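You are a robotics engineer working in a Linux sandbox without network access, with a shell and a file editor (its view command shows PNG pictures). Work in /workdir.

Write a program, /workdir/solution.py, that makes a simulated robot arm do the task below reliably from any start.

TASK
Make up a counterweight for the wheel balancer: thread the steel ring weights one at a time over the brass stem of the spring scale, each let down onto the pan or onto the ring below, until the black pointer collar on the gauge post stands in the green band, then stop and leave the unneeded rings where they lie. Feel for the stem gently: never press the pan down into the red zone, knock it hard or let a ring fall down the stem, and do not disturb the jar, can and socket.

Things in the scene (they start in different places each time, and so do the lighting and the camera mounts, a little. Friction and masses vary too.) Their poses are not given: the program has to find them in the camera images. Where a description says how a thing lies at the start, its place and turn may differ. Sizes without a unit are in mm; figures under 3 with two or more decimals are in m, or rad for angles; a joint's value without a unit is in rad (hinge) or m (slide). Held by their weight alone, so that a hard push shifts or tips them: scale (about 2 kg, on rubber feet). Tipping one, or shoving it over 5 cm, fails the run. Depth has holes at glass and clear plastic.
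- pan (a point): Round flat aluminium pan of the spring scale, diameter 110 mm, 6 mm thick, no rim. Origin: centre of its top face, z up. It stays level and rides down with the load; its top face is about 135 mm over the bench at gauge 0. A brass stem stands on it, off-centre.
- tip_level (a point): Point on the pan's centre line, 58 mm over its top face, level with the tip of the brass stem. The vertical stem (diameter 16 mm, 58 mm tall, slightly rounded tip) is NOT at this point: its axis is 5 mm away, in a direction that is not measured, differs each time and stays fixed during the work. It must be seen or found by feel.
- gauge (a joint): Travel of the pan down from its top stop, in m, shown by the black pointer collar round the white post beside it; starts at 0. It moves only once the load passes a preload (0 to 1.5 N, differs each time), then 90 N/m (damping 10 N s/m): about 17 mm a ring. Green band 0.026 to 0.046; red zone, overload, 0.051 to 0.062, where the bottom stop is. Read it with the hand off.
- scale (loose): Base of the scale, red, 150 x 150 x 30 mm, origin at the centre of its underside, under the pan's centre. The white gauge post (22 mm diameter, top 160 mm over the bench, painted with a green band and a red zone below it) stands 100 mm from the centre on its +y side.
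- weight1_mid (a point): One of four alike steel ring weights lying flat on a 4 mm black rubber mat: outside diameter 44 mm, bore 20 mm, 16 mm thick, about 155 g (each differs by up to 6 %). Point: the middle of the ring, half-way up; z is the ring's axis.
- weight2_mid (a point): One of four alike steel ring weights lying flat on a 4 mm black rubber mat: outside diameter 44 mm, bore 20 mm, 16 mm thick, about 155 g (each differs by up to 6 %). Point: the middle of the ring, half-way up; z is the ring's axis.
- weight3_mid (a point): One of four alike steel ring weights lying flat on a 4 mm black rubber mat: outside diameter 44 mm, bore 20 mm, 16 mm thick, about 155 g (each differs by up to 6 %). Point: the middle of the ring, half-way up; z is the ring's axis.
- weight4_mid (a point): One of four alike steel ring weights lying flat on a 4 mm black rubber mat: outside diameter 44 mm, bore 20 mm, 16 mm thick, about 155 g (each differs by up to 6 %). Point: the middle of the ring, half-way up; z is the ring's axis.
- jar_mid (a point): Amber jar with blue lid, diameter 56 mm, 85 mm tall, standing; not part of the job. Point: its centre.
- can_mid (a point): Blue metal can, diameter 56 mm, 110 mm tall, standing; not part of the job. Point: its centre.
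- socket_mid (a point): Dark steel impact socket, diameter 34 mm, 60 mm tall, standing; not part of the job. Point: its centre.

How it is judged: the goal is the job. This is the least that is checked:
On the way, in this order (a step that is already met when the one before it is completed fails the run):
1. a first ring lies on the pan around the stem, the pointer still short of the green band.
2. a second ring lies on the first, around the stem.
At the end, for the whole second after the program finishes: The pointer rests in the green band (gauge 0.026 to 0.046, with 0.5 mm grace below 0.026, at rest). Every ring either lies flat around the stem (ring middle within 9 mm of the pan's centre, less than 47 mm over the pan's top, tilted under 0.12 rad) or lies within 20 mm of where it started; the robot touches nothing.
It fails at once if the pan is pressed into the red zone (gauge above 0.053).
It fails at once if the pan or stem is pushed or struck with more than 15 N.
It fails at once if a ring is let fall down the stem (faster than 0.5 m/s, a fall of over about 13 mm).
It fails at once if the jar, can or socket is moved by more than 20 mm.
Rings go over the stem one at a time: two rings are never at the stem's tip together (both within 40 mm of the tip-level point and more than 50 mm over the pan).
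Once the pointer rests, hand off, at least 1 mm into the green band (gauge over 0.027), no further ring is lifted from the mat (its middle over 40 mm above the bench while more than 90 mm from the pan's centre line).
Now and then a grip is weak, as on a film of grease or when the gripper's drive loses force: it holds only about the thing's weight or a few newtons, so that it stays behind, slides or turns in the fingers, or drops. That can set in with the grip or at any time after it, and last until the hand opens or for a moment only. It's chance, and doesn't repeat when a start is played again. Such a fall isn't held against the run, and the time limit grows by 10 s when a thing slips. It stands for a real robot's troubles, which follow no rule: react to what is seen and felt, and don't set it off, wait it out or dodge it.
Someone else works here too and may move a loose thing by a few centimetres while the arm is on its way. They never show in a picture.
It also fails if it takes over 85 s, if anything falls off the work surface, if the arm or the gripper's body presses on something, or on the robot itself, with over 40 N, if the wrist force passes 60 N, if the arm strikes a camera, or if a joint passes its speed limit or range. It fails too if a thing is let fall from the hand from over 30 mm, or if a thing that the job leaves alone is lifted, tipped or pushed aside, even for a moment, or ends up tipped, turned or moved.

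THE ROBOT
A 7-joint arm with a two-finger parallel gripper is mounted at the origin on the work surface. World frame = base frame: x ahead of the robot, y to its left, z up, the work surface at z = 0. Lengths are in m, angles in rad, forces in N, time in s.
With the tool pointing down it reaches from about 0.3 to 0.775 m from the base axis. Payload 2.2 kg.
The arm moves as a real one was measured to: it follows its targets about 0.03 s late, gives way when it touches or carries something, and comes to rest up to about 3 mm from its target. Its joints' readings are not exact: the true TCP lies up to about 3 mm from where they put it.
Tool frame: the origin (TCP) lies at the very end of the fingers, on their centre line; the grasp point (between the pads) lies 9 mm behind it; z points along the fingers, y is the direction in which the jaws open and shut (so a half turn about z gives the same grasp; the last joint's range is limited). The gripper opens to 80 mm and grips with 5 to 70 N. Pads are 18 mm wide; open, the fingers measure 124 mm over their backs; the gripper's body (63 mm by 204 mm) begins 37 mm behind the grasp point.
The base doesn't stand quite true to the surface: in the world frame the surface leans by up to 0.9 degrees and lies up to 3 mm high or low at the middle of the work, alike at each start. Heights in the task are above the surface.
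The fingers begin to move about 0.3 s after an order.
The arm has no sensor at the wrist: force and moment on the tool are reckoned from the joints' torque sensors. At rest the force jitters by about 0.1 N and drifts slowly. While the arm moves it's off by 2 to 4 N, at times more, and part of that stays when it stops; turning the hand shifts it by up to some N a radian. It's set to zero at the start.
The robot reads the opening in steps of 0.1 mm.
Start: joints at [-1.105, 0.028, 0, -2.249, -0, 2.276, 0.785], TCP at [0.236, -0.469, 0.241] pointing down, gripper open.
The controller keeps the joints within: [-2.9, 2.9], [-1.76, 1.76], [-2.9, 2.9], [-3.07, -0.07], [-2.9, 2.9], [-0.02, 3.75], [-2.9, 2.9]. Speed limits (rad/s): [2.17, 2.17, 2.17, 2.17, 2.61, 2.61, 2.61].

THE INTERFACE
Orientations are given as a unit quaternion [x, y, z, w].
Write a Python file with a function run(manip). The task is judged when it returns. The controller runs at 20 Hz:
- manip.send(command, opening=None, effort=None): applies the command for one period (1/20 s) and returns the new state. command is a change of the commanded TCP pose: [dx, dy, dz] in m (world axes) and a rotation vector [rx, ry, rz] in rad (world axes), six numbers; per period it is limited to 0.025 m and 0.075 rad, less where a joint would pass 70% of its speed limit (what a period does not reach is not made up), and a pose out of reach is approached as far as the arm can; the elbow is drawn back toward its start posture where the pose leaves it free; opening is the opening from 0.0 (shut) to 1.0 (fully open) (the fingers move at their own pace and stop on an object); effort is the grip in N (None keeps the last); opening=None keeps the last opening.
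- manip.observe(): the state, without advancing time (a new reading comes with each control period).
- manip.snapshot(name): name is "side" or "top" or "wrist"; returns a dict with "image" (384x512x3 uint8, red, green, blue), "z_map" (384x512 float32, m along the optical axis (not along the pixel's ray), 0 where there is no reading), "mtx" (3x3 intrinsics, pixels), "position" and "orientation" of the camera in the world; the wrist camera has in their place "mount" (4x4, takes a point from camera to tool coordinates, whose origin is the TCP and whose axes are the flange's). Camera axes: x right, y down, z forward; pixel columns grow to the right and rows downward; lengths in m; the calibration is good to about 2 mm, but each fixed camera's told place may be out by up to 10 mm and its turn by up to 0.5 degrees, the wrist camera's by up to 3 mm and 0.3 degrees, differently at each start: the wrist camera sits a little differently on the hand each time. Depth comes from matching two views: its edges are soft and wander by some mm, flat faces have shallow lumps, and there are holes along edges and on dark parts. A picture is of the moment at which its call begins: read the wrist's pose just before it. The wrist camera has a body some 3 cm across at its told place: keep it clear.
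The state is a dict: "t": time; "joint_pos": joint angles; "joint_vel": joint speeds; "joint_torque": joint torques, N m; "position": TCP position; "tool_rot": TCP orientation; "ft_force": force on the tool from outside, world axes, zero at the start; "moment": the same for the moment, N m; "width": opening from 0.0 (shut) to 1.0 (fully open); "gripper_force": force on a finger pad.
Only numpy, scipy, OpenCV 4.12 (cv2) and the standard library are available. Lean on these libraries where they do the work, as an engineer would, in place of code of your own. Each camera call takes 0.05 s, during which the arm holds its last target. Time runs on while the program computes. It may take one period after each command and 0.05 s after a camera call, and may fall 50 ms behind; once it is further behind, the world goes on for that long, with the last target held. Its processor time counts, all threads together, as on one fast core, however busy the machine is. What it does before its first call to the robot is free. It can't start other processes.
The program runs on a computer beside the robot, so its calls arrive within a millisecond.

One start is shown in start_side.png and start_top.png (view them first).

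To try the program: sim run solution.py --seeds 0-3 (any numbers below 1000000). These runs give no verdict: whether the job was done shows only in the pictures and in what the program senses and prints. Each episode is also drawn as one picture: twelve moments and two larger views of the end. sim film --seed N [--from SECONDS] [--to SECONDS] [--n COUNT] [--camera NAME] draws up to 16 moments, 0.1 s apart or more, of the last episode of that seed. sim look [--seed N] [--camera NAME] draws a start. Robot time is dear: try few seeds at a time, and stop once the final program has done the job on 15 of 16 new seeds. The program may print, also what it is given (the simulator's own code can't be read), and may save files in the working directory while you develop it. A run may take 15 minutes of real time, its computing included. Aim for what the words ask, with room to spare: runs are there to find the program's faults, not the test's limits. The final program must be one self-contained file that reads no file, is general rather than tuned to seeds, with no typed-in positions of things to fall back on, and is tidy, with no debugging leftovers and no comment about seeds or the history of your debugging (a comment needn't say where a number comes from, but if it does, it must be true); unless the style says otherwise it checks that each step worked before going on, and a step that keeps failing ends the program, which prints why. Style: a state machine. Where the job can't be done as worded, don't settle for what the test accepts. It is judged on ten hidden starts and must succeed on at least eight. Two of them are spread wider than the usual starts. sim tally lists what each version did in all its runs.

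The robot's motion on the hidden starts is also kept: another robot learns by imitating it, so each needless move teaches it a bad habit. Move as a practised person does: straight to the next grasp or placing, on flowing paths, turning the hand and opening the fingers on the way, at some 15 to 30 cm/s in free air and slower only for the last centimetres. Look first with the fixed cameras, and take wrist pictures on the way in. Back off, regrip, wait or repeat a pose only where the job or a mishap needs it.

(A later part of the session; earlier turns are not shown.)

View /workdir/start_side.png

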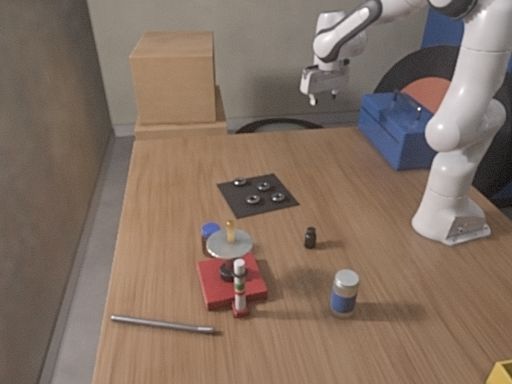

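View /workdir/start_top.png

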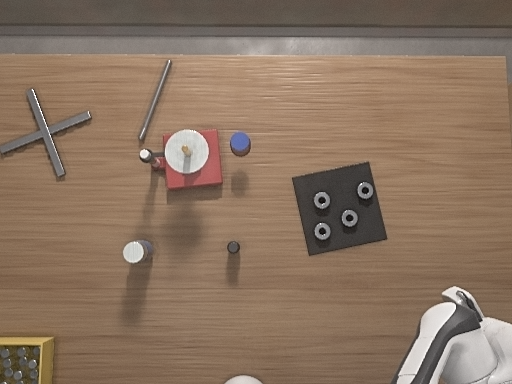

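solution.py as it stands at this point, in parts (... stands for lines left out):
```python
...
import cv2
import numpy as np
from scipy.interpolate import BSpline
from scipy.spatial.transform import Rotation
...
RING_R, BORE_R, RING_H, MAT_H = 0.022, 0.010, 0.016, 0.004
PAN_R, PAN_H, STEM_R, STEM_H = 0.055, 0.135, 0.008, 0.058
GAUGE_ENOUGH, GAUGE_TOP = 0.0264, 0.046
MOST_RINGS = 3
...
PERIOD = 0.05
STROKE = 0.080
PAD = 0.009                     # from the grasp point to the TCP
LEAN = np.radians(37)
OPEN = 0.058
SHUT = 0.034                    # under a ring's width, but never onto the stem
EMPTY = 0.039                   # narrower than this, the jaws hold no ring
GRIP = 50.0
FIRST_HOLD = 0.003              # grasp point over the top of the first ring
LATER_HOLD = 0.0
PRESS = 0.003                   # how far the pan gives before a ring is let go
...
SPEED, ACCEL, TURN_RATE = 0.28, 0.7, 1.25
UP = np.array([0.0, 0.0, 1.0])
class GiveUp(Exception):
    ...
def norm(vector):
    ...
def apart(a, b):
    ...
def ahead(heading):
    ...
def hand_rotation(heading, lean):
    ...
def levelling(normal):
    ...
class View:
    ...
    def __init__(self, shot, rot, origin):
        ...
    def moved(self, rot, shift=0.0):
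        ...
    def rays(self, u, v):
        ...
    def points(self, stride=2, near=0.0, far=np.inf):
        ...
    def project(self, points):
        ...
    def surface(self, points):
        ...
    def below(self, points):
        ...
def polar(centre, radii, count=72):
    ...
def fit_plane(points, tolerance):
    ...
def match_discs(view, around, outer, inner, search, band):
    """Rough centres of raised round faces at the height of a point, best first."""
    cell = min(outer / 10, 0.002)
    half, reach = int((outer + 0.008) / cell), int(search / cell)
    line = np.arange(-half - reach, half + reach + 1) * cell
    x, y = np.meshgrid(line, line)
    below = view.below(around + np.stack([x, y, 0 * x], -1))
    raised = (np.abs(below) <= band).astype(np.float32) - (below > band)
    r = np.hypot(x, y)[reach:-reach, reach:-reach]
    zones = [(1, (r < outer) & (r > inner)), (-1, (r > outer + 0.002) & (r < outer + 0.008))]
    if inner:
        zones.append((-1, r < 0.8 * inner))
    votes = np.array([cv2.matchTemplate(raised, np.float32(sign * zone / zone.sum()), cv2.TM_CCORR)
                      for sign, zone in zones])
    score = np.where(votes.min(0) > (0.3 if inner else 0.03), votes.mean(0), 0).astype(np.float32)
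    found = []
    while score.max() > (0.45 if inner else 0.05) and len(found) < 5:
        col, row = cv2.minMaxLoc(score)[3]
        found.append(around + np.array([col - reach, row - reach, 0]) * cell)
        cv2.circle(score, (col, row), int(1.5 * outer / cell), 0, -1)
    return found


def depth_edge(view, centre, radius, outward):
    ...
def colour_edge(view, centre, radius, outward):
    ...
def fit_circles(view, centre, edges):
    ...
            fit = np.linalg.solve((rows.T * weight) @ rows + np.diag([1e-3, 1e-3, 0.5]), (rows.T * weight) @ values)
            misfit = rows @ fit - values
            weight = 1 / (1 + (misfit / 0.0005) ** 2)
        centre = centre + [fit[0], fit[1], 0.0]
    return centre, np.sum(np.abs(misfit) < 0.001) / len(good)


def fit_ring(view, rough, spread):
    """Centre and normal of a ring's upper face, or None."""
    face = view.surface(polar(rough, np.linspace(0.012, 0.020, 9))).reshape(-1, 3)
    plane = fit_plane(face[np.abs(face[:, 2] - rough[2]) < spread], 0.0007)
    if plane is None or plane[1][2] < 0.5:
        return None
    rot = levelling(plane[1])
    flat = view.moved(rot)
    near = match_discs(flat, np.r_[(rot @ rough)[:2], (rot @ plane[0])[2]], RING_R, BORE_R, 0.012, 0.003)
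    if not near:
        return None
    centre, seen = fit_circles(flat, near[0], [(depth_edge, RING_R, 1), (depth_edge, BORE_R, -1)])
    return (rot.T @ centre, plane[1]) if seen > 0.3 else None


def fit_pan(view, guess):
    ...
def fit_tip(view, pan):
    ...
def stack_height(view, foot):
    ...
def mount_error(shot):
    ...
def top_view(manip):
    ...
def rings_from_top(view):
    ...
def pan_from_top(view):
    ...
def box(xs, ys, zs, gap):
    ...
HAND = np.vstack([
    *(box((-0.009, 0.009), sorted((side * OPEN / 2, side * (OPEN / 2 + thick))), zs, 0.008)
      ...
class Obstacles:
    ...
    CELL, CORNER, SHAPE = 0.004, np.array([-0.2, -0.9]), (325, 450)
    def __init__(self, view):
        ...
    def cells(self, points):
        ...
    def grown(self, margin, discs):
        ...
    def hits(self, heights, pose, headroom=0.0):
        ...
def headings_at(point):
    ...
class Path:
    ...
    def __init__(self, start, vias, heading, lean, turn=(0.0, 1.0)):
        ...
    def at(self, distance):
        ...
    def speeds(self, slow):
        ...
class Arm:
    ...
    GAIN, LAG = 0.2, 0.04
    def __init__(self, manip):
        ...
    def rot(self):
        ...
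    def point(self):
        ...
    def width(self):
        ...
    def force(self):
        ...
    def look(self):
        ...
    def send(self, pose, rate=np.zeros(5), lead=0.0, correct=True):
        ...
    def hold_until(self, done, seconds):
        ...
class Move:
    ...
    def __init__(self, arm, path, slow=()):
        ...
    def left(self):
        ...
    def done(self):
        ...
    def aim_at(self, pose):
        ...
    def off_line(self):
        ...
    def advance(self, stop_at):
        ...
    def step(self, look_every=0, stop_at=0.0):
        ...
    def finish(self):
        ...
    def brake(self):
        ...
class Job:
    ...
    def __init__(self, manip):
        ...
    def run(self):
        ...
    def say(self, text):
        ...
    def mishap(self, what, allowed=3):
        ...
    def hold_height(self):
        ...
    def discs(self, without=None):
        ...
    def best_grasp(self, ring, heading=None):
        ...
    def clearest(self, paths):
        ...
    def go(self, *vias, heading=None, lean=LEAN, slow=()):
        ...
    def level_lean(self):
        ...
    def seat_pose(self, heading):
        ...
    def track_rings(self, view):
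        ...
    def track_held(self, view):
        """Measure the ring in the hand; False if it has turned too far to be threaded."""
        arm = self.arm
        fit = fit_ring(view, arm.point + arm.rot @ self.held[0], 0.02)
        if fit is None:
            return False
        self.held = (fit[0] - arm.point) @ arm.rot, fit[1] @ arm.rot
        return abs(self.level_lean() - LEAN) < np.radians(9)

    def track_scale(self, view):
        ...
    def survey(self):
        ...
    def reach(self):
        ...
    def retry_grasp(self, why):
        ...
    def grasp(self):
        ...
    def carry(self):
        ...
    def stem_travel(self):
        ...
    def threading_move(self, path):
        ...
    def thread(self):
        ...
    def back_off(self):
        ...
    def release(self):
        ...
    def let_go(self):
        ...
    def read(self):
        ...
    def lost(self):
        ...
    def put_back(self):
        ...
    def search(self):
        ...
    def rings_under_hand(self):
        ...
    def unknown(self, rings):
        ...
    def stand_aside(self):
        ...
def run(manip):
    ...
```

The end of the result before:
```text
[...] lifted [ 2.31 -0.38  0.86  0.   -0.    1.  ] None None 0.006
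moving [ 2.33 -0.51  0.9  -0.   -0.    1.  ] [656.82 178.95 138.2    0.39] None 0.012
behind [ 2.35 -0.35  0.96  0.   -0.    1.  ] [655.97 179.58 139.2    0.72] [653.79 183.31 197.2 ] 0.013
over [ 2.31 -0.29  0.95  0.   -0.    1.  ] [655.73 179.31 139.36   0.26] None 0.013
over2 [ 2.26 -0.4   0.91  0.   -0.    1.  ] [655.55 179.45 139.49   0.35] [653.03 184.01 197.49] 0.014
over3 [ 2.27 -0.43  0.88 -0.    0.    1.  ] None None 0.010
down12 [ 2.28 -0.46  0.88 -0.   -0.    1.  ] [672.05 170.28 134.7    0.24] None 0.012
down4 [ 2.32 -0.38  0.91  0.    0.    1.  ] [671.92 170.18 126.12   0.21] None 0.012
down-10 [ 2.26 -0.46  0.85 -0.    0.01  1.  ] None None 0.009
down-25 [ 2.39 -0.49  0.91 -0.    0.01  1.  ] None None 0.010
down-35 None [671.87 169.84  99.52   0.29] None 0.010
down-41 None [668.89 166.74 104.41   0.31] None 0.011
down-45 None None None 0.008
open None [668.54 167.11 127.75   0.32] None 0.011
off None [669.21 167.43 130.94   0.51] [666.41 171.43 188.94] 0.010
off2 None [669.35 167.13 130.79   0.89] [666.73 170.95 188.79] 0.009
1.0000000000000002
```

```bash
cd /workdir; cat > t3.py <<'E'
exec(open('t1.py').read().split('for f in')[0]);import cv2
log,fr=pickle.load(open(max(glob.glob('data/p2*'),key=os.path.getmtime),'rb'))
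a=S.Arm(M({'s':fr[0]['s'],'wrist':fr[0]}))
o=S.match_discs;o2=S.fit_circles
def md(*k):
    r=o(*k);print('  md',k[1]*1e3,[x*1e3 for x in r[:1]]);return r
def fc(*k):
    r=o2(*k);print('  fc',r[0]*1e3,r[1]);return r
S.match_discs=md;S.fit_circles=fc
for i in range(8,24):
    d=fr[i]
    if d['n']!='wrist':continue
    a.manip=M({'s':d['s'],'wrist':d});v=a.look();print(d['tag'])
    S.fit_pan(v,np.array([.66,.175,.138]))
E
python3 t3.py
```

```text
moving
  md [660.  175.  137.5] [array([656. , 177. , 137.5])]
  fc [656.74 179.03 137.5 ] 0.5138888888888888
behind
  md [660.  175.  139.5] [array([656. , 181. , 139.5])]
  fc [655.96 179.58 139.5 ] 0.7222222222222222
over
  md [660.  175.  139.5] [array([656. , 179. , 139.5])]
  fc [655.75 179.36 139.5 ] 0.2638888888888889
over2
  md [660.  175.  139.5] [array([654. , 181. , 139.5])]
  fc [655.53 179.5  139.5 ] 0.3611111111111111
over3
  md [660.  175.  139.5] [array([678. , 175. , 139.5])]
  fc [678.  175.  139.5] 0.0
down12
  md [660.  175.  134.5] [array([676. , 173. , 134.5])]
  fc [676.  173.  134.5] 0.0
down4
  md [660.  175.  126.5] [array([676. , 173. , 126.5])]
  fc [676.  173.  126.5] 0.0
down-10
  md [660.  175.  112.5] [array([676. , 175. , 112.5])]
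  fc [676.  175.  112.5] 0.0
down-25
  md [660.  175.   99.5] [array([676. , 173. ,  99.5])]
  fc [676.  173.   99.5] 0.0
down-35
  md [660.  175.   99.5] [array([672. , 171. ,  99.5])]
  fc [671.67 169.76  99.5 ] 0.2916666666666667
down-41
  md [660.  175.  103.5] [array([668. , 169. , 103.5])]
  fc [668.92 166.76 103.5 ] 0.3055555555555556
down-45
  md [660.  175.  123.5] [array([664. , 173. , 123.5])]
  fc [664.  173.  123.5] 0.0
open
  md [660.  175.  128.5] [array([666. , 167. , 128.5])]
  fc [668.54 167.08 128.5 ] 0.3194444444444444
off
  md [660.  175.  130.5] [array([670. , 169. , 130.5])]
  fc [669.2  167.41 130.5 ] 0.5
off2
  md [660.  175.  130.5] [array([670. , 169. , 130.5])]
  fc [669.34 167.14 130.5 ] 0.9027777777777778
```

```bash
cd /workdir; python3 - <<'E'
s=open('solution.py').read()
s=s.replace("""    score = np.where(votes.min(0) > (0.3 if inner else 0.03), votes.mean(0), 0).astype(np.float32)
""","""    score = np.average(votes, 0, [zone.sum() for _, zone in zones]).astype(np.float32)
    if inner:
        score[votes.min(0) < 0.3] = 0
""").replace("(r > outer + 0.002) & (r < outer + 0.008)","(r > outer) & (r < outer + 0.008)")
open('solution.py','w').write(s)
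E
python3 t3.py | grep -v '^[a-z]' | paste - -
cat > wrap.py <<'E'


# ---- development recorder
import pickle as _p, time as _t
_run = run
class _Rec:
    def __init__(s, m): s.m=m; s.log=[]; s.fr=[]
    def observe(s): return s.m.observe()
    def send(s, c, o=None, e=None):
        st=s.m.send(c,o,e); s.log.append((st,np.array(c),o)); return st
    def snapshot(s, n):
        st=s.m.observe(); d=s.m.snapshot(n); s.fr.append(dict(d,s=st,n=n)); return d
_ts=Job.track_scale
def _track(self, view):
    h=_ts(self, view)
    if VERB:
        a=self.arm; f=a.point+a.rot@self.held[0]; m=self.move
        print('   %.2f left %5.1f v %3.0f'%(a.state['t'],m.left*1e3,m.speed*1e3),'pan',(self.pan*1e3).round(1),'h',h and round(h*1e3,2),'stem',(self.stem[:2]*1e3).round(1),len(self.stem_sights),
          'ring-stem',((f-self.pan-self.stem)*1e3).round(1),'held',(self.held[0]*1e3).round(1),'%.1f'%np.degrees(self.level_lean()),'F',a.force.round(1))
    return h
Job.track_scale=_track
def run(manip):
    np.set_printoptions(suppress=True,linewidth=200)
    r=_Rec(manip)
    try: _run(r)
    finally:
        r.snapshot('side'); r.snapshot('top')
        name='data/r_%d.pkl'%(_t.time()*1000%1e8); print(name)
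        _p.dump((r.log,r.fr),open(name,'wb'))
E
cat > dev.sh <<'E'
#!/bin/bash
(cat solution.py; echo "VERB=${2:-0}"; cat wrap.py) > dev.py; sim run dev.py --seeds $1
E
chmod +x dev.sh; ./dev.sh 2 1
```

```text
  md [660.  175.  137.5] [array([656. , 177. , 137.5])]	  fc [656.74 179.03 137.5 ] 0.5138888888888888
  md [660.  175.  139.5] [array([656. , 179. , 139.5])]	  fc [655.97 179.57 139.5 ] 0.7222222222222222
  md [660.  175.  139.5] [array([656. , 179. , 139.5])]	  fc [655.75 179.36 139.5 ] 0.2638888888888889
  md [660.  175.  139.5] [array([656. , 181. , 139.5])]	  fc [655.53 179.44 139.5 ] 0.3611111111111111
  md [660.  175.  139.5] [array([672. , 171. , 139.5])]	  fc [672.09 170.27 139.5 ] 0.2361111111111111
  md [660.  175.  134.5] [array([672. , 171. , 134.5])]	  fc [672.   170.37 134.5 ] 0.25
  md [660.  175.  126.5] [array([674. , 171. , 126.5])]	  fc [671.91 170.21 126.5 ] 0.19444444444444445
  md [660.  175.  112.5] [array([672. , 171. , 112.5])]	  fc [671.87 170.32 112.5 ] 0.2361111111111111
  md [660.  175.   99.5] [array([672. , 171. ,  99.5])]	  fc [671.85 170.18  99.5 ] 0.19444444444444445
  md [660.  175.   99.5] [array([672. , 169. ,  99.5])]	  fc [671.67 169.74  99.5 ] 0.2916666666666667
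  md [660.  175.  103.5] [array([670. , 167. , 103.5])]	  fc [668.87 166.79 103.5 ] 0.3055555555555556
  md [660.  175.  123.5] [array([668. , 167. , 123.5])]	  fc [669.02 166.71 123.5 ] 0.3194444444444444
  md [660.  175.  128.5] [array([668. , 167. , 128.5])]	  fc [668.54 167.12 128.5 ] 0.3194444444444444
  md [660.  175.  130.5] [array([670. , 167. , 130.5])]	  fc [669.2  167.38 130.5 ] 0.4861111111111111
  md [660.  175.  130.5] [array([670. , 167. , 130.5])]	  fc [669.35 167.14 130.5 ] 0.8888888888888888
seed 2: stopped at 18.35 s: the program stopped with an error, or used up its computing time (18.35 s)
  peaks (forces smoothed over 0.04 s; joint_speed as a share of its limit): {'wrist_N': 4.56, 'joint_speed': 0.63}
  printed:
      0.0 s  survey
      0.0 s  reach
      3.8 s  grasp
      4.0 s  carry
      4.9 s  thread
       4.95 left 215.9 v 266 pan [655.4 181.8 135. ] h 139.3 stem [0. 0.] 0 ring-stem [  18.7 -122.    68.6] held [-2.9 -0.4  3. ] 36.9 F [-1.5 -1.3 -3. ]
       5.15 left 174.8 v 170 pan [655.5 181.3 139.3] h 139.39 stem [-2.1  3.4] 1 ring-stem [ 13.4 -94.4  89.4] held [-3.  -0.2  2.9] 37.1 F [-1.6 -1.7 -2.3]
       5.35 left 140.8 v 170 pan [655.7 181.6 139.4] h 139.33 stem [-2.1  3.4] 2 ring-stem [  7.2 -61.8 107. ] held [-3.  -0.3  2.9] 36.9 F [-3.9 -1.6  0.2]
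       5.55 left 106.8 v 170 pan [655.7 181.6 139.3] h 139.48 stem [-2.1  3.4] 2 ring-stem [  1.2 -24.9 107.9] held [-3.  -0.3  3. ] 36.7 F [-1.9 -2.1 -0. ]
       5.75 left  84.5 v  78 pan [655.7 181.6 139.5] h 139.61 stem [-2.3  3.2] 3 ring-stem [-0.3 -2.6 98.5] held [-3.  -0.3  3. ] 36.7 F [-3.   0.4 -0.3]
       5.95 left  69.1 v  68 pan [655.7 181.6 139.6] h 139.68 stem [-2.6  3.1] 4 ring-stem [ 0.8 -3.6 83.6] held [-3.  -0.3  3. ] 36.8 F [-1.   0.7 -0.8]
       6.10 left  67.0 v   0 pan [655.7 181.6 139.7] h 139.77 stem [-2.7  3.2] 5 ring-stem [ 1.2 -2.9 76.6] held [-3.1 -0.2  2.9] 36.9 F [-1.8  1.1 -2.7]
       6.25 left  67.0 v   0 pan [655.7 181.6 139.8] h 139.67 stem [-2.9  3.2] 6 ring-stem [ 1.4  0.5 81.6] held [-3.1 -0.3  2.9] 36.7 F [-0.1  0.3 -0.8]
       6.40 left  67.0 v   0 pan [655.7 181.6 139.7] h 139.71 stem [-3.   3.1] 7 ring-stem [ 0.8 -0.6 80.3] held [-3.  -0.2  3. ] 36.6 F [-1.6  0.2 -1.1]
       6.55 left  67.0 v   0 pan [655.7 181.6 139.7] h 139.69 stem [-2.9  3.2] 8 ring-stem [ 0.4 -0.8 79.2] held [-3.1 -0.3  2.8] 36.9 F [-3.  -0.1 -1.5]
       6.70 left  65.3 v  35 pan [655.7 181.6 139.7] h 139.65 stem [-2.9  3.1] 9 ring-stem [ 0.2  0.6 80.1] held [-3.  -0.2  2.9] 37.0 F [-2.2  0.6 -0.5]
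       6.85 left  59.5 v  35 pan [655.7 181.6 139.7] h 139.63 stem [-3.   3.1] 10 ring-stem [-1.  -0.7 75.1] held [-3.  -0.3  2.9] 37.0 F [-1.6  0.8  0.3]
       7.00 left  50.8 v  80 pan [655.7 181.6 139.7] h 139.55 stem [-3.1  3.2] 11 ring-stem [-0.5 -0.8 66.8] held [-3.  -0.3  3. ] 36.7 F [-2.5 -0.7  1.6]
      7.2 s  back_off
      7.2 s  the ring did not go down the stem
       8.15 left  38.8 v  80 pan [656.  179.7 139.7] h 139.26 stem [-2.8  3.6] 12 ring-stem [ -5.6 -43.1 111.7] held [-3.1 -0.4  2.9] 36.7 F [-2.8  0.3 -0.7]
      8.2 s  thread
       8.25 left 130.6 v  35 pan [656.  179.8 139.7] h 139.26 stem [-2.5  3.9] 13 ring-stem [ -5.2 -41.4 112.2] held [-2.9 -0.3  3. ] 37.1 F [-3.1  0.6 -0.8]
       8.45 left 106.3 v 170 pan [656.  179.8 139.3] h 139.26 stem [-2.5  3.9] 13 ring-stem [ -4.1 -24.4 111.6] held [-3.1 -0.3  2.9] 36.7 F [-1.4 -3.   0. ]
       8.65 left  84.0 v  77 pan [656.  179.8 139.3] h 139.55 stem [-2.8  4.1] 14 ring-stem [-0.7  3.5 97.6] held [-3.  -0.4  3. ] 36.9 F [-1.5  1.6  0.4]
       8.85 left  68.7 v  65 pan [656.  179.8 139.6] h 139.53 stem [-2.8  4.1] 14 ring-stem [ 1.  -4.5 84.1] held [-3.  -0.3  2.9] 37.0 F [-1.9  0.1  1.5]
       9.00 left  67.0 v   0 pan [656.  179.8 139.5] h 139.61 stem [-3.1  4.6] 15 ring-stem [ 1.2 -2.2 77.9] held [-3.1 -0.3  2.9] 36.8 F [-1.7  0.5 -1.7]
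       9.15 left  67.0 v   0 pan [656.  179.8 139.6] h 139.53 stem [-3.3  4.7] 16 ring-stem [ 1.6  0.5 81.5] held [-3.1 -0.3  2.9] 36.8 F [-2.2 -0.4 -1.1]
       9.30 left  67.0 v   0 pan [656.  179.8 139.5] h 139.56 stem [-3.2  4.6] 17 ring-stem [ 0.8 -0.8 80.3] held [-3.1 -0.3  2.9] 36.6 F [-2.3 -0.5 -1.7]
       9.45 left  65.2 v  35 pan [656.  179.8 139.6] h 139.56 stem [-3.1  4.6] 18 ring-stem [ 0.1 -0.1 79.2] held [-3.1 -0.3  2.9] 36.9 F [-2.5 -0.2  0.5]
       9.60 left  60.0 v  35 pan [656.  179.8 139.6] h 139.57 stem [-3.3  4.7] 19 ring-stem [-0.8 -0.  76.1] held [-3.  -0.2  2.9] 36.9 F [-2.9  0.9  0.2]
       9.75 left  53.0 v  70 pan [656.  179.8 139.6] h 139.55 stem [-3.4  4.7] 20 ring-stem [-0.4 -0.7 68.6] held [-2.9 -0.4  3. ] 36.8 F [-2.4  0.8  1.3]
      9.9 s  back_off
      9.9 s  the ring did not go down the stem
       10.90 left  41.0 v  80 pan [656.  179.5 139.6] h 139.26 stem [-3.   4.2] 21 ring-stem [ -5.5 -43.4 111.8] held [-3.  -0.3  2.9] 36.8 F [-1.9 -0.6 -2.1]
     10.9 s  thread
       11.00 left 131.2 v  35 pan [656.  179.6 139.6] h 139.21 stem [-2.5  3.9] 22 ring-stem [ -5.2 -41.4 112.3] held [-3.  -0.4  2.9] 37.0 F [-1.6 -1.8 -1.6]
       11.20 left 106.9 v 170 pan [655.8 180.6 139.2] h 139.24 stem [-2.5  3.9] 22 ring-stem [ -3.7 -26.2 111.5] held [-3.1 -0.3  2.8] 37.0 F [-2.9 -2.8  0.1]
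       11.40 left  84.2 v  77 pan [655.8 180.6 139.2] h 139.59 stem [-2.6  3.7] 23 ring-stem [-0.5  4.1 97.8] held [-2.9 -0.3  3. ] 36.9 F [-2.9  3.4 -0.1]
       11.60 left  68.9 v  66 pan [655.8 180.6 139.6] h 139.43 stem [-2.7  3.5] 24 ring-stem [ 1.1 -4.2 84.4] held [-3.1 -0.2  2.9] 37.0 F [-2.2  0.4 -0.3]
       11.75 left  67.0 v   0 pan [655.8 180.6 139.4] h 139.58 stem [-2.8  3.7] 25 ring-stem [ 1. -2. 78.] held [-3.  -0.2  2.9] 36.9 F [-0.9  0.  -0.9]
       11.90 left  67.0 v   0 pan [655.8 180.6 139.6] h 139.47 stem [-3.   3.7] 26 ring-stem [ 1.3  0.8 81.3] held [-3.  -0.4  2.9] 36.7 F [-1.6  0.6 -0.1]
       12.05 left  67.0 v   0 pan [655.8 180.6 139.5] h 139.52 stem [-3.1  3.7] 27 ring-stem [ 0.9 -0.3 80.5] held [-3.  -0.2  2.9] 37.0 F [-0.7 -0.2 -1.3]
       12.20 left  65.2 v  35 pan [655.8 180.6 139.5] h 139.58 stem [-2.9  3.8] 28 ring-stem [ 0.  -0.4 79.7] held [-3.  -0.3  2.9] 36.8 F [-1.   0.3 -1.5]
       12.35 left  60.0 v  35 pan [655.8 180.6 139.6] h 139.47 stem [-3.1  3.8] 29 ring-stem [-1.  -0.5 75.9] held [-3.  -0.3  2.9] 36.8 F [-0.9  0.1  0.1]
       12.50 left  53.0 v  70 pan [655.8 180.6 139.6] h 139.46 stem [-3.3  3.8] 30 ring-stem [-0.4 -0.3 68.1] held [-3.  -0.4  2.9] 36.7 F [-0.7 -0.2 -0.8]
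     12.7 s  back_off
     12.7 s  the ring did not go down the stem
       13.65 left  41.0 v  80 pan [656.1 179.3 139.6] h 139.31 stem [-2.9  3.8] 31 ring-stem [ -5.5 -43.1 111.7] held [-3.  -0.3  2.9] 36.9 F [ 0.   1.9 -2.4]
     13.7 s  thread
       13.75 left 130.7 v  35 pan [655.9 179.4 139.6] h 139.16 stem [-2.5  3.9] 32 ring-stem [ -5.1 -41.6 112.3] held [-3.  -0.2  2.9] 36.8 F [-1.1  0.4 -2.3]
       13.95 left 106.4 v 170 pan [655.9 179.4 139.2] h 139.15 stem [-2.5  3.9] 32 ring-stem [ -3.8 -24.8 111.4] held [-2.9 -0.2  3. ] 37.0 F [-2.7 -2.7  0.6]
       14.15 left  84.0 v  77 pan [655.9 179.4 139.2] h 139.52 stem [-2.7  4.2] 33 ring-stem [-0.6  3.4 97.3] held [-3.  -0.3  2.9] 36.9 F [-0.6  2.4  0.1]
       14.35 left  68.8 v  65 pan [655.9 179.4 139.5] h 139.42 stem [-2.7  4.2] 33 ring-stem [ 0.9 -4.6 84.4] held [-3.1 -0.3  2.9] 36.8 F [-2.3 -1.5 -0.1]
       14.50 left  67.0 v   0 pan [655.9 179.4 139.4] h 139.58 stem [-2.9  4.6] 34 ring-stem [ 1.  -1.8 78. ] held [-3.  -0.3  2.9] 37.0 F [-2.2 -0.3 -2.4]
       14.65 left  67.0 v   0 pan [655.9 179.4 139.6] h 139.43 stem [-3.1  4.8] 35 ring-stem [ 1.6  0.5 81.3] held [-3.  -0.3  2.9] 36.8 F [-0.5  0.8 -0.4]
       14.80 left  67.0 v   0 pan [655.9 179.4 139.4] h 139.54 stem [-3.2  4.7] 36 ring-stem [ 0.8 -0.2 80.5] held [-3.  -0.4  3. ] 36.8 F [-3.1  0.6 -2.3]
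       14.95 left  61.8 v  35 pan [655.9 179.4 139.5] h 139.41 stem [-3.1  4.8] 37 ring-stem [-0.7 -0.3 77.9] held [-3.  -0.3  2.9] 36.9 F [-1.5  1.  -0.3]
       15.10 left  56.5 v  35 pan [655.9 179.4 139.5] h 139.54 stem [-3.3  4.9] 38 ring-stem [-0.5 -0.8 70.5] held [-3.1 -0.3  2.9] 36.7 F [-3.5  1.4 -0.8]
       15.25 left  45.0 v  80 pan [655.9 179.4 139.5] h 139.38 stem [-3.4  5. ] 39 ring-stem [-0.2 -0.6 62.2] held [-3.1 -0.4  2.9] 36.7 F [-0.6  0.5  0.3]
     15.4 s  back_off
     15.4 s  the ring did not go down the stem
       16.45 left  33.0 v  80 pan [656.  179.4 139.5] h 139.21 stem [-3.   4.4] 40 ring-stem [ -4.7 -44.3 111.5] held [-3.  -0.3  2.9] 36.9 F [-1.4  1.7 -1.9]
     16.4 s  thread
       16.55 left 131.5 v  35 pan [655.9 179.4 139.5] h 139.19 stem [-2.5  3.9] 41 ring-stem [ -4.8 -41.3 112.6] held [-3.  -0.3  2.9] 36.7 F [-0.9  0.1 -0.4]
       16.75 left 107.2 v 170 pan [655.7 180.5 139.2] h 139.21 stem [-2.5  3.9] 41 ring-stem [ -3.6 -26.6 111.8] held [-3.  -0.2  2.9] 36.9 F [-2.9 -4.8 -0.1]
       16.95 left  84.4 v  78 pan [655.7 180.5 139.2] h 139.51 stem [-2.6  3.6] 42 ring-stem [-0.8  3.6 98. ] held [-3.1 -0.3  2.9] 36.7 F [-1.8  1.6 -0.5]
       17.15 left  69.1 v  68 pan [655.7 180.5 139.5] h 139.45 stem [-2.7  3.4] 43 ring-stem [ 0.9 -4.  84.6] held [-3.  -0.3  2.9] 36.7 F [-3.2 -0.5 -1.2]
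       17.30 left  67.0 v   0 pan [655.7 180.5 139.5]Traceback (most recent call last):
      File "/workdir/dev.py", line 1003, in run
        _p.dump((r.log,r.fr),open(name,'wb'))
        ~~~~~~~^^^^^^^^^^^^^^^^^^^^^^^^^^^^^^
    OSError: [Errno 27] File too large
     h 139.58 stem [-2.7  3.7] 44 ring-stem [ 0.8 -2.  78.3] held [-3.2 -0.3  2.8] 36.8 F [-2.1  0.  -2.4]
       17.45 left  67.0 v   0 pan [655.7 180.5 139.6] h 139.44 stem [-3.1  3.7] 45 ring-stem [ 1.5  0.8 81.1] held [-3.  -0.3  3. ] 36.8 F [-1.6  0.9 -2.6]
       17.60 left  67.0 v   0 pan [655.7 180.5 139.4] h 139.48 stem [-3.   3.6] 46 ring-stem [ 1.   0.1 80.5] held [-3.  -0.2  3. ] 36.8 F [-1.5 -0.3 -1.3]
       17.75 left  65.2 v  35 pan [655.7 180.5 139.5] h 139.49 stem [-2.8  3.6] 47 ring-stem [-0.1 -0.1 79.6] held [-3.1 -0.3  2.9] 36.7 F [-0.8  0.8 -1.4]
       17.90 left  60.0 v  35 pan [655.7 180.5 139.5] h 139.43 stem [-3.   3.6] 48 ring-stem [-1.  -0.3 76. ] held [-3.  -0.4  3. ] 36.8 F [-2.4  1.1 -0.3]
       18.05 left  52.6 v  74 pan [655.7 180.5 139.5] h 139.41 stem [-3.   3.7] 49 ring-stem [-0.5 -1.2 67.8] held [-3.1 -0.3  2.9] 36.8 F [-1.8  0.4  0.7]
     18.2 s  back_off
     18.2 s  the ring did not go down the stem
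    gave up: the ring did not go down the stem, 5 times
    data/r_19753637.pkl
seed 2 drawn, picture: /workdir/pics/film_11_2.png
1 run
```

```bash
cd /workdir; rm data/r_*; wc -l solution.py; python3 - <<'E'
s=open('wrap.py').read()
s=s.replace("        _p.dump((r.log,r.fr),open(name,'wb'))","""        _p.dump(r.log,open(name,'wb'))
        if VERB:
            for i in range(0,len(r.fr),25): _p.dump(r.fr[i:i+25],open(name+'.%03d'%i,'wb'))
        else: _p.dump(r.fr[:2]+r.fr[-5:],open(name+'.000','wb'))""")
open('wrap.py','w').write(s)
s=open('solution.py').read()
s=s.replace('''def fit_ring(view, rough, spread):
    """Centre and normal of a ring's upper face, or None."""''','''def fit_ring(view, rough, spread, search=0.012):
    """Centre and normal of a ring's upper face, or None."""''')
s=s.replace("""    near = match_discs(flat, np.r_[(rot @ rough)[:2], (rot @ plane[0])[2]], RING_R, BORE_R, 0.012, 0.003)
""","""    near = [np.r_[(rot @ rough)[:2], (rot @ plane[0])[2]]]
    if search:
        near = match_discs(flat, near[0], RING_R, BORE_R, search, 0.003)
""")
s=s.replace("""        fit = fit_ring(view, arm.point + arm.rot @ self.held[0], 0.02)
""","""        expected = arm.point + arm.rot @ self.held[0]
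        fit = fit_ring(view, expected, 0.004, search=0) or fit_ring(view, expected, 0.02)
""")
open('solution.py','w').write(s)
E
./dev.sh 3 1
```

```text
973 solution.py
seed 3: ran (27.77 s, 0.07 s of it while the program computed)
  peaks (forces smoothed over 0.04 s; joint_speed as a share of its limit): {'wrist_N': 4.61, 'joint_speed': 0.62}; upsets: ['scale was moved 25 mm at 4.4 s']
  printed:
      0.0 s  survey
      0.0 s  reach
      3.5 s  grasp
      3.8 s  carry
      5.0 s  thread
       5.05 left 209.9 v 254 pan [604.9 150.9 135. ] h 134.93 stem [0. 0.] 0 ring-stem [  19.  -155.4   79.9] held [-1.7 -0.6  3.4] 37.2 F [-0.5 -4.3 -4.6]
       5.25 left 170.6 v 170 pan [604.5 150.8 134.9] h 135.01 stem [1.  4.1] 1 ring-stem [   9.4 -107.7   98.1] held [-1.7 -0.5  3.3] 37.2 F [-2.8 -5.6 -4.6]
       5.45 left 136.6 v 170 pan [604.3 150.4 135. ] h 135.01 stem [1.  4.3] 2 ring-stem [  1.7 -56.  108.5] held [-1.8 -0.5  3.3] 37.4 F [-0.7 -4.2 -2.3]
       5.65 left 103.0 v 161 pan [604.3 150.4 135. ] h 135.17 stem [1.  4.3] 2 ring-stem [  0.6 -26.  107.3] held [-1.8 -0.6  3.2] 37.1 F [-1.3 -4.1 -3.4]
       5.85 left  82.4 v  79 pan [604.3 150.4 135.2] h 135.3 stem [0.9 4.8] 3 ring-stem [-0.7 -0.3 97.3] held [-1.8 -0.6  3.2] 37.1 F [-2.8 -0.9 -2.9]
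       6.05 left  67.8 v  54 pan [604.3 150.4 135.3] h 135.34 stem [0.9 4.8] 3 ring-stem [ 0.2 -6.1 81.4] held [-1.9 -0.5  3.2] 37.2 F [-2.1 -2.  -2.6]
       6.20 left  67.0 v   0 pan [604.3 150.4 135.3] h 135.47 stem [0.9 5.1] 4 ring-stem [ 0.6 -1.6 76.8] held [-1.8 -0.5  3.2] 37.2 F [-1.9 -2.8 -4.3]
       6.35 left  67.0 v   0 pan [604.3 150.4 135.5] h 135.35 stem [0.7 5.3] 5 ring-stem [ 1.4  0.3 81.9] held [-1.7 -0.6  3.3] 37.0 F [-1.9 -1.3 -3.3]
       6.50 left  67.0 v   0 pan [604.3 150.4 135.4] h 135.43 stem [0.7 5.4] 6 ring-stem [ 0.5 -2.  80.5] held [-1.9 -0.6  3.1] 37.3 F [-2.2 -1.8 -2.9]
       6.65 left  67.0 v   0 pan [604.3 150.4 135.4] h 135.35 stem [0.7 5.3] 7 ring-stem [ 0.1  0.1 79.7] held [-1.8 -0.5  3.2] 37.4 F [-2.  -0.5 -1.5]
       6.80 left  61.5 v  35 pan [604.3 150.4 135.3] h 135.33 stem [0.6 5.3] 8 ring-stem [-0.2 -0.1 77.7] held [-1.8 -0.5  3.2] 37.2 F [-3.1 -1.8 -2.3]
       6.95 left  55.8 v  44 pan [604.3 150.4 135.3] h 135.41 stem [0.6 5.4] 9 ring-stem [-0.4 -1.  70.2] held [-1.8 -0.5  3.3] 37.1 F [-2.9 -3.  -3.2]
       7.10 left  43.9 v  80 pan [604.3 150.4 135.3] h 135.32 stem [0.5 5.4] 10 ring-stem [-0.2  0.2 61.2] held [-1.8 -0.5  3.2] 37.4 F [-2.7 -3.6 -2.1]
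       7.25 left  31.9 v  80 pan [604.3 150.4 135.3] h 135.44 stem [0.5 5.4] 10 ring-stem [ 0.2 -0.1 46.3] held [-2.   0.1  3. ] 37.5 F [-2.4 -3.  -2. ]
       7.40 left  19.9 v  80 pan [604.3 150.4 135.3] h 135.46 stem [0.6 5.4] 11 ring-stem [ 0.3 -0.7 35.4] held [-1.9  0.1  3.2] 37.2 F [-2.6 -1.7 -2.4]
       7.55 left   8.5 v  68 pan [604.3 150.4 135.3] h 135.47 stem [0.7 5.5] 12 ring-stem [-0.  -0.2 24.6] held [-2.   0.   3.1] 37.3 F [-1.8 -2.6 -2.9]
       7.70 left   3.0 v  35 pan [604.3 150.4 135.3] h 134.79 stem [0.7 5.5] 13 ring-stem [-0.  -0.2 15.8] held [-2. -0.  3.] 37.4 F [-2.  -1.3 -1.7]
       7.85 left   0.3 v  11 pan [604.3 150.4 135.3] h 134.96 stem [0.7 5.6] 14 ring-stem [ 1.3 -0.3 15.9] held [-2.   0.1  3.1] 37.5 F [-1.8 -1.6 -1.5]
       8.00 left   0.0 v   0 pan [604.3 150.4 135.3] h 133.53 stem [0.7 5.6] 15 ring-stem [ 0.8 -0.3 14.5] held [-2. -0.  3.] 37.5 F [-2.  -1.4 -2.3]
      8.0 s  release
      8.4 s  read
       9.30 left   0.0 v   0 pan [604.2 150.1 135.3] h 131.08 stem [0.8 5.2] 16 ring-stem [  1.1 -47.7  85. ] held [-2. -0.  3.] 37.5 F [-3.1 -1.1 -1.3]
       9.40 left   0.0 v   0 pan [604.3 150.1 135.3] h 131.16 stem [1.  4.8] 17 ring-stem [  0.6 -48.1  84.6] held [-2. -0.  3.] 37.5 F [-2.8 -2.  -3.2]
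      9.4 s  1 on the stem, gauge 4.20 mm
      9.4 s  reach
     12.3 s  grasp
     12.6 s  carry
     14.2 s  thread
       14.25 left 193.3 v 253 pan [604.7 150.5 131.1] h 130.93 stem [1.  4.6] 18 ring-stem [   9.6 -129.8   90.9] held [-2.6 -0.6  0.4] 37.3 F [-2.1 -4.5 -5.2]
       14.45 left 154.2 v 170 pan [604.5 150.5 130.9] h 131.02 stem [1.  4.4] 19 ring-stem [  5.2 -88.6 102.2] held [-2.6 -0.6  0.4] 37.5 F [-3.3 -2.8 -4.6]
       14.65 left 120.2 v 170 pan [604.3 150.3 131. ] h 131.12 stem [1.  4.6] 20 ring-stem [  4.6 -58.  107.3] held [-2.5 -0.6  0.4] 37.7 F [-2.4 -5.2 -3.5]
       14.85 left  86.7 v 160 pan [604.3 150.3 131.1] h 131.18 stem [1.  4.6] 20 ring-stem [  0.7 -20.4 108.8] held [-2.6 -0.6  0.4] 37.5 F [-1.7 -3.7 -1. ]
       15.05 left  66.2 v  80 pan [604.3 150.3 131.2] h 131.25 stem [1. 5.] 21 ring-stem [-0.8 -2.  96.6] held [-2.7 -0.5  1. ] 37.5 F [-3.6 -2.6 -2.3]
       15.25 left  51.7 v  53 pan [604.3 150.3 131.2] h 131.39 stem [1. 5.] 21 ring-stem [ 0.2 -4.3 81.4] held [-2.9 -0.5  0.9] 37.6 F [-1.9 -2.4 -2.3]
       15.45 left  51.0 v   0 pan [604.3 150.3 131.4] h 131.42 stem [0.7 5.3] 22 ring-stem [ 1.  -0.3 79.4] held [-2.7 -0.6  1. ] 37.6 F [-1.5 -3.3 -4.5]
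       15.65 left  51.0 v   0 pan [604.3 150.3 131.4] h 131.48 stem [0.5 5.5] 23 ring-stem [ 0.8 -1.2 80.9] held [-2.8 -0.5  1. ] 37.6 F [-1.  -1.5 -2.6]
       15.85 left  49.3 v  35 pan [604.3 150.3 131.5] h 131.37 stem [0.5 5.5] 24 ring-stem [ 0.1 -0.4 79.6] held [-2.9 -0.6  0.8] 37.5 F [-0.2 -2.4 -2.5]
       16.00 left  43.1 v  35 pan [604.3 150.3 131.4] h 131.32 stem [0.5 5.4] 25 ring-stem [-0.9 -0.1 75.3] held [-2.8 -0.6  0.9] 37.4 F [-1.6 -2.3 -2.9]
       16.15 left  34.8 v  80 pan [604.3 150.3 131.4] h 131.36 stem [0.6 5.3] 26 ring-stem [-0.5 -0.1 66.1] held [-2.8 -0.6  0.9] 37.5 F [-3.1 -2.5 -1.8]
       16.30 left  22.8 v  80 pan [604.3 150.3 131.4] h 131.42 stem [0.6 5.3] 26 ring-stem [-0.2  0.1 54.6] held [-2.8 -0.6  0.9] 37.5 F [-2.  -2.2 -1.8]
       16.45 left  10.9 v  78 pan [604.3 150.3 131.4] h 131.48 stem [0.6 5.3] 26 ring-stem [ 0.2 -0.  42.3] held [-2.8 -0.2  0.8] 37.7 F [-3.4 -2.1 -1.5]
       16.60 left   5.0 v  35 pan [604.3 150.3 131.4] h 131.55 stem [0.7 5.4] 27 ring-stem [ 0.  -0.  33.8] held [-2.9 -0.2  0.9] 37.6 F [-3.  -1.1 -5.5]
       16.75 left   1.1 v  11 pan [604.3 150.3 131.4] h 131.51 stem [0.9 5.5] 28 ring-stem [ 0.1  0.1 32.6] held [-2.8 -0.1  1. ] 37.5 F [-3.9 -2.4 -3.7]
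       16.90 left   0.0 v   3 pan [604.3 150.3 131.4] h 128.76 stem [0.8 5.5] 29 ring-stem [-0.  -0.  29.9] held [-2.8 -0.1  0.9] 37.5 F [-3.2 -1.3 -2.8]
     17.0 s  release
     17.4 s  read
       18.20 left   0.0 v   0 pan [604.3 150.  131.4] h 113.3 stem [0.9 5.1] 30 ring-stem [  5.1 -48.6  84.9] held [-2.8 -0.1  0.9] 37.5 F [-0.7 -3.7 -1.8]
       18.30 left   0.0 v   0 pan [604.3 150.1 131.4] h 113.29 stem [1.  4.8] 31 ring-stem [  4.6 -50.   85.5] held [-2.8 -0.1  0.9] 37.5 F [-0.3 -2.8 -1.5]
     18.3 s  2 on the stem, gauge 22.03 mm
     18.3 s  reach
     20.9 s  grasp
     21.2 s  carry
     22.5 s  thread
       22.55 left 185.0 v 267 pan [604.1 149.8 113.3] h 112.65 stem [1.  4.8] 31 ring-stem [ -27.2 -132.9   85.9] held [ 0.2 -0.8  1.9] 37.3 F [-3.  -4.9 -4.8]
       22.75 left 143.9 v 170 pan [604.2 149.8 112.7] h 112.98 stem [1.  4.7] 32 ring-stem [-19.9 -91.   99.1] held [ 0.1 -0.7  1.9] 37.1 F [-0.9 -3.8 -4. ]
       22.95 left 109.9 v 170 pan [604.  149.9 113. ] h 113.11 stem [1.  4.8] 33 ring-stem [-13.  -63.7 107.6] held [ 0.  -0.8  1.9] 37.2 F [-1.2 -5.1 -2.9]
       23.15 left  75.9 v 170 pan [604.  149.9 113.1] h 113.22 stem [1.  4.8] 33 ring-stem [ -6.3 -25.1 108.9] held [-0.  -0.7  1.8] 36.9 F [-2.  -2.3 -2.5]
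       23.35 left  52.9 v  81 pan [604.  149.9 113.2] h 113.42 stem [1.  4.8] 33 ring-stem [-0.4 -3.4 98.3] held [ 0.  -0.7  1.8] 37.2 F [-2.  -3.2 -2.3]
       23.55 left  37.4 v  71 pan [604.  149.9 113.4] h 113.5 stem [0.8 5.3] 34 ring-stem [ 0.5 -3.2 85. ] held [ 0.  -0.6  1.8] 37.3 F [-2.7 -3.1 -2. ]
       23.75 left  35.0 v   0 pan [604.  149.9 113.5] h 113.58 stem [0.7 5.6] 35 ring-stem [ 0.8 -2.3 78.1] held [-0.  -0.7  1.8] 37.1 F [-2.9 -2.  -3.8]
       23.95 left  35.0 v   0 pan [604.  149.9 113.6] h 113.5 stem [0.6 5.8] 36 ring-stem [ 1.1 -0.2 81.6] held [-0.  -0.6  1.8] 37.2 F [-2.2 -1.1 -2.4]
       24.15 left  35.0 v   0 pan [604.  149.9 113.5] h 113.57 stem [0.4 6.2] 37 ring-stem [ 0. -1. 80.] held [ 0.1 -0.8  1.9] 37.1 F [-2.1 -2.4 -3.8]
       24.35 left  31.4 v  37 pan [604.  149.9 113.6] h 113.5 stem [0.5 6. ] 38 ring-stem [-0.3  0.  78.9] held [ 0.  -0.6  1.8] 37.4 F [-2.7 -0.9 -1.7]
       24.50 left  26.2 v  35 pan [604.  149.9 113.6] h 113.51 stem [0.7 5.5] 39 ring-stem [-0.7  0.3 72.9] held [ 0.1 -0.6  1.9] 37.0 F [-1.2 -2.5 -2.9]
       24.65 left  15.9 v  80 pan [604.  149.9 113.6] h 113.46 stem [0.7 5.5] 39 ring-stem [-0.3 -0.2 64.4] held [ 0.  -0.6  1.8] 37.3 F [-1.5 -2.  -2.5]
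       24.80 left   6.6 v  39 pan [604.  149.9 113.6] h 113.65 stem [0.7 5.5] 39 ring-stem [-0.1 -0.1 51.9] held [-0.2 -0.4  1.6] 37.3 F [-1.5 -1.9 -5.2]
       24.95 left   1.3 v  35 pan [604.  149.9 113.6] h 112.08 stem [0.7 5.5] 39 ring-stem [ 0.5 -0.2 47.2] held [-0.2  0.   1.7] 37.0 F [-2.1 -1.3 -2.9]
     25.1 s  release
     25.4 s  read
       26.15 left   1.3 v   0 pan [604.2 149.8 113.6] h 96.25 stem [0.7 5.5] 39 ring-stem [  4.7 -44.8  85. ] held [-0.2  0.   1.7] 37.0 F [-1.1  0.5 -2.5]
       26.25 left   1.3 v   0 pan [604.1 149.9 113.6] h 96.24 stem [0.7 5.5] 39 ring-stem [  5.4 -46.4  85.8] held [-0.2  0.   1.7] 37.0 F [-2.9 -1.4 -2.9]
     26.2 s  3 on the stem, gauge 39.07 mm
    done: the pointer rests in the green band
    data/r_19808048.pkl
seed 3 drawn, picture: /workdir/pics/film_12_3.png
1 run
```

View /workdir/pics/film_12_3.png

```bash
cd /workdir; cat > dyn.py <<'E'
import pickle,glob,os,numpy as np,cv2,sys
from scipy.optimize import least_squares
from scipy import signal
np.set_printoptions(precision=3,suppress=True,linewidth=170)
log=pickle.load(open(max(glob.glob('data/r_*.pkl'),key=os.path.getmtime),'rb'))
t=np.array([s['t'] for s,c,o in log]);P=np.array([s['position'] for s,c,o in log]);C=P[0]+np.cumsum([c[:3] for s,c,o in log],0)
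k=np.rint(t/.05).astype(int);N=k[-1]+1
U=np.array([C[max(np.searchsorted(k,i,'right')-1,0)] for i in range(N)])
def sim(x,u):
    w,z,b,d=x;tt=np.arange(N*5)*.01;uu=np.interp(tt-d,np.arange(N)*.05,u)-u[0]
    num,den,_=signal.cont2discrete(([b*2*z*w,w*w],[1,2*z*w,w*w]),.01,'bilinear')
    return signal.lfilter(num.ravel(),den,uu)[k*5]+u[0]
hp=lambda e:e-np.convolve(np.pad(e,10,'edge'),np.ones(21)/21,'valid')
for a in range(3):
    r=least_squares(lambda x:hp(sim(x,U[:,a])-P[:,a])*1e3,[14,.4,.3,0.],loss='soft_l1');print(r.x,np.std(r.fun))
im=np.full((900,1800,3),255,'u1')
V=np.diff(P,axis=0)/np.diff(t)[:,None];sp=np.linalg.norm(V,axis=1)
X=lambda t:(t*1800/t[-1])
def pl(x,y,c): cv2.polylines(im,[np.c_[x,y].astype('i4')],False,c,1,cv2.LINE_AA)
for a,c in enumerate([(0,0,255),(0,160,0),(255,0,0)]): pl(X(t),200-(P-C)[:,a]*1e4,c);pl(X(t)[1:],600-V[:,a]*700,c)
pl(X(t)[1:],890-sp*700,(0,0,0))
for s in range(int(t[-1])): cv2.putText(im,str(s),(int(s*1800/t[-1]),15),0,.4,(0,0,0))
cv2.imwrite('m0.png',im)
E
python3 dyn.py
```

View /workdir/m0.png

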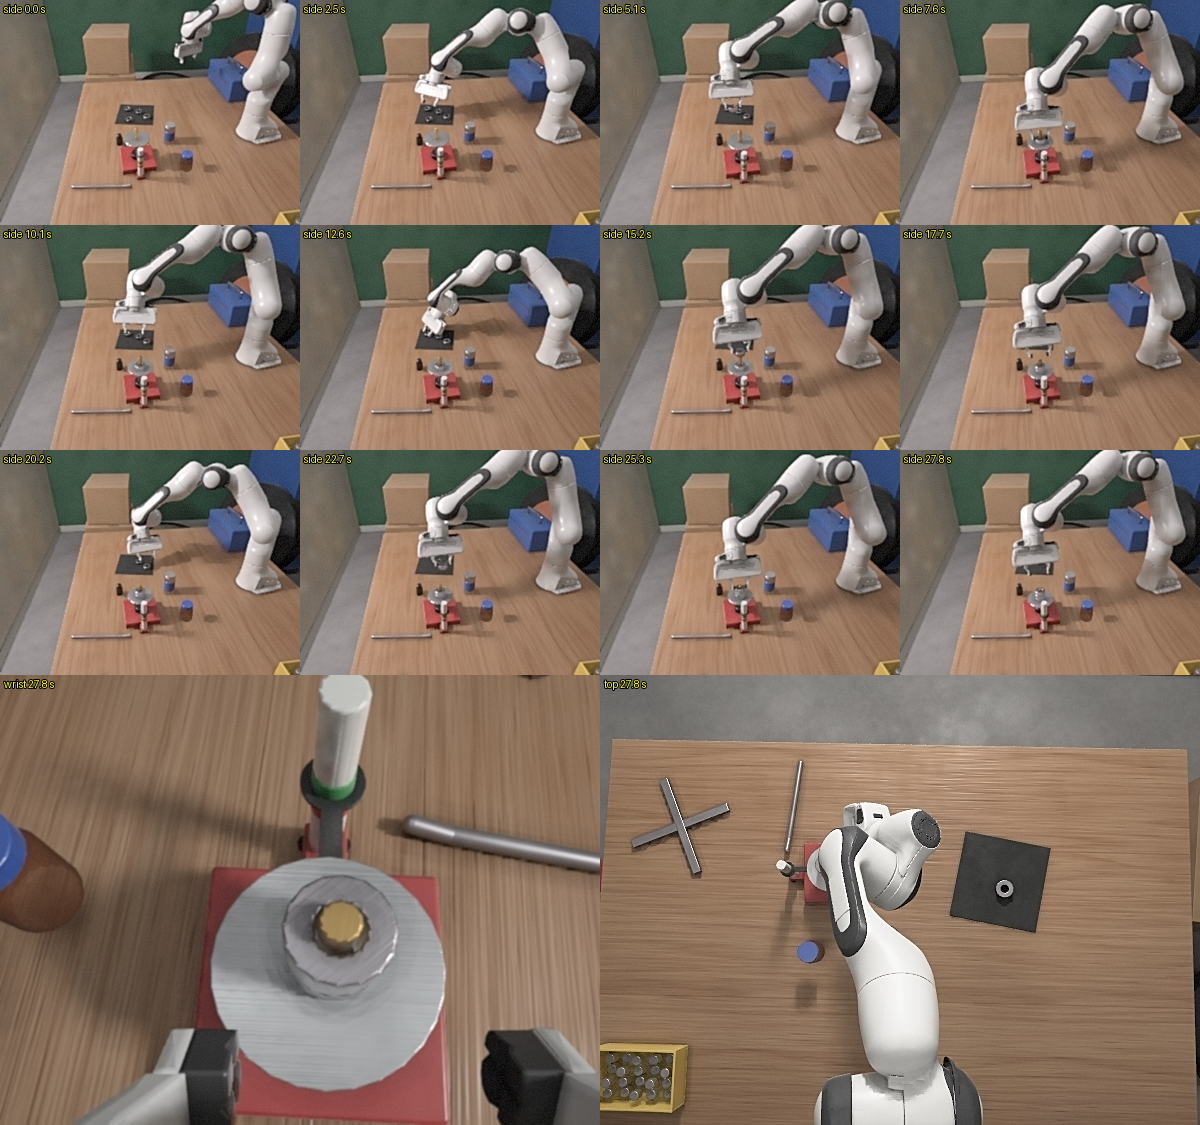

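```text
[18.479  0.506  1.145  0.04 ] 0.6028989155535868
[15.81   0.251  0.335  0.   ] 0.5407194503104423
[15.782  0.3    0.879  0.02 ] 0.5255645976154265
```

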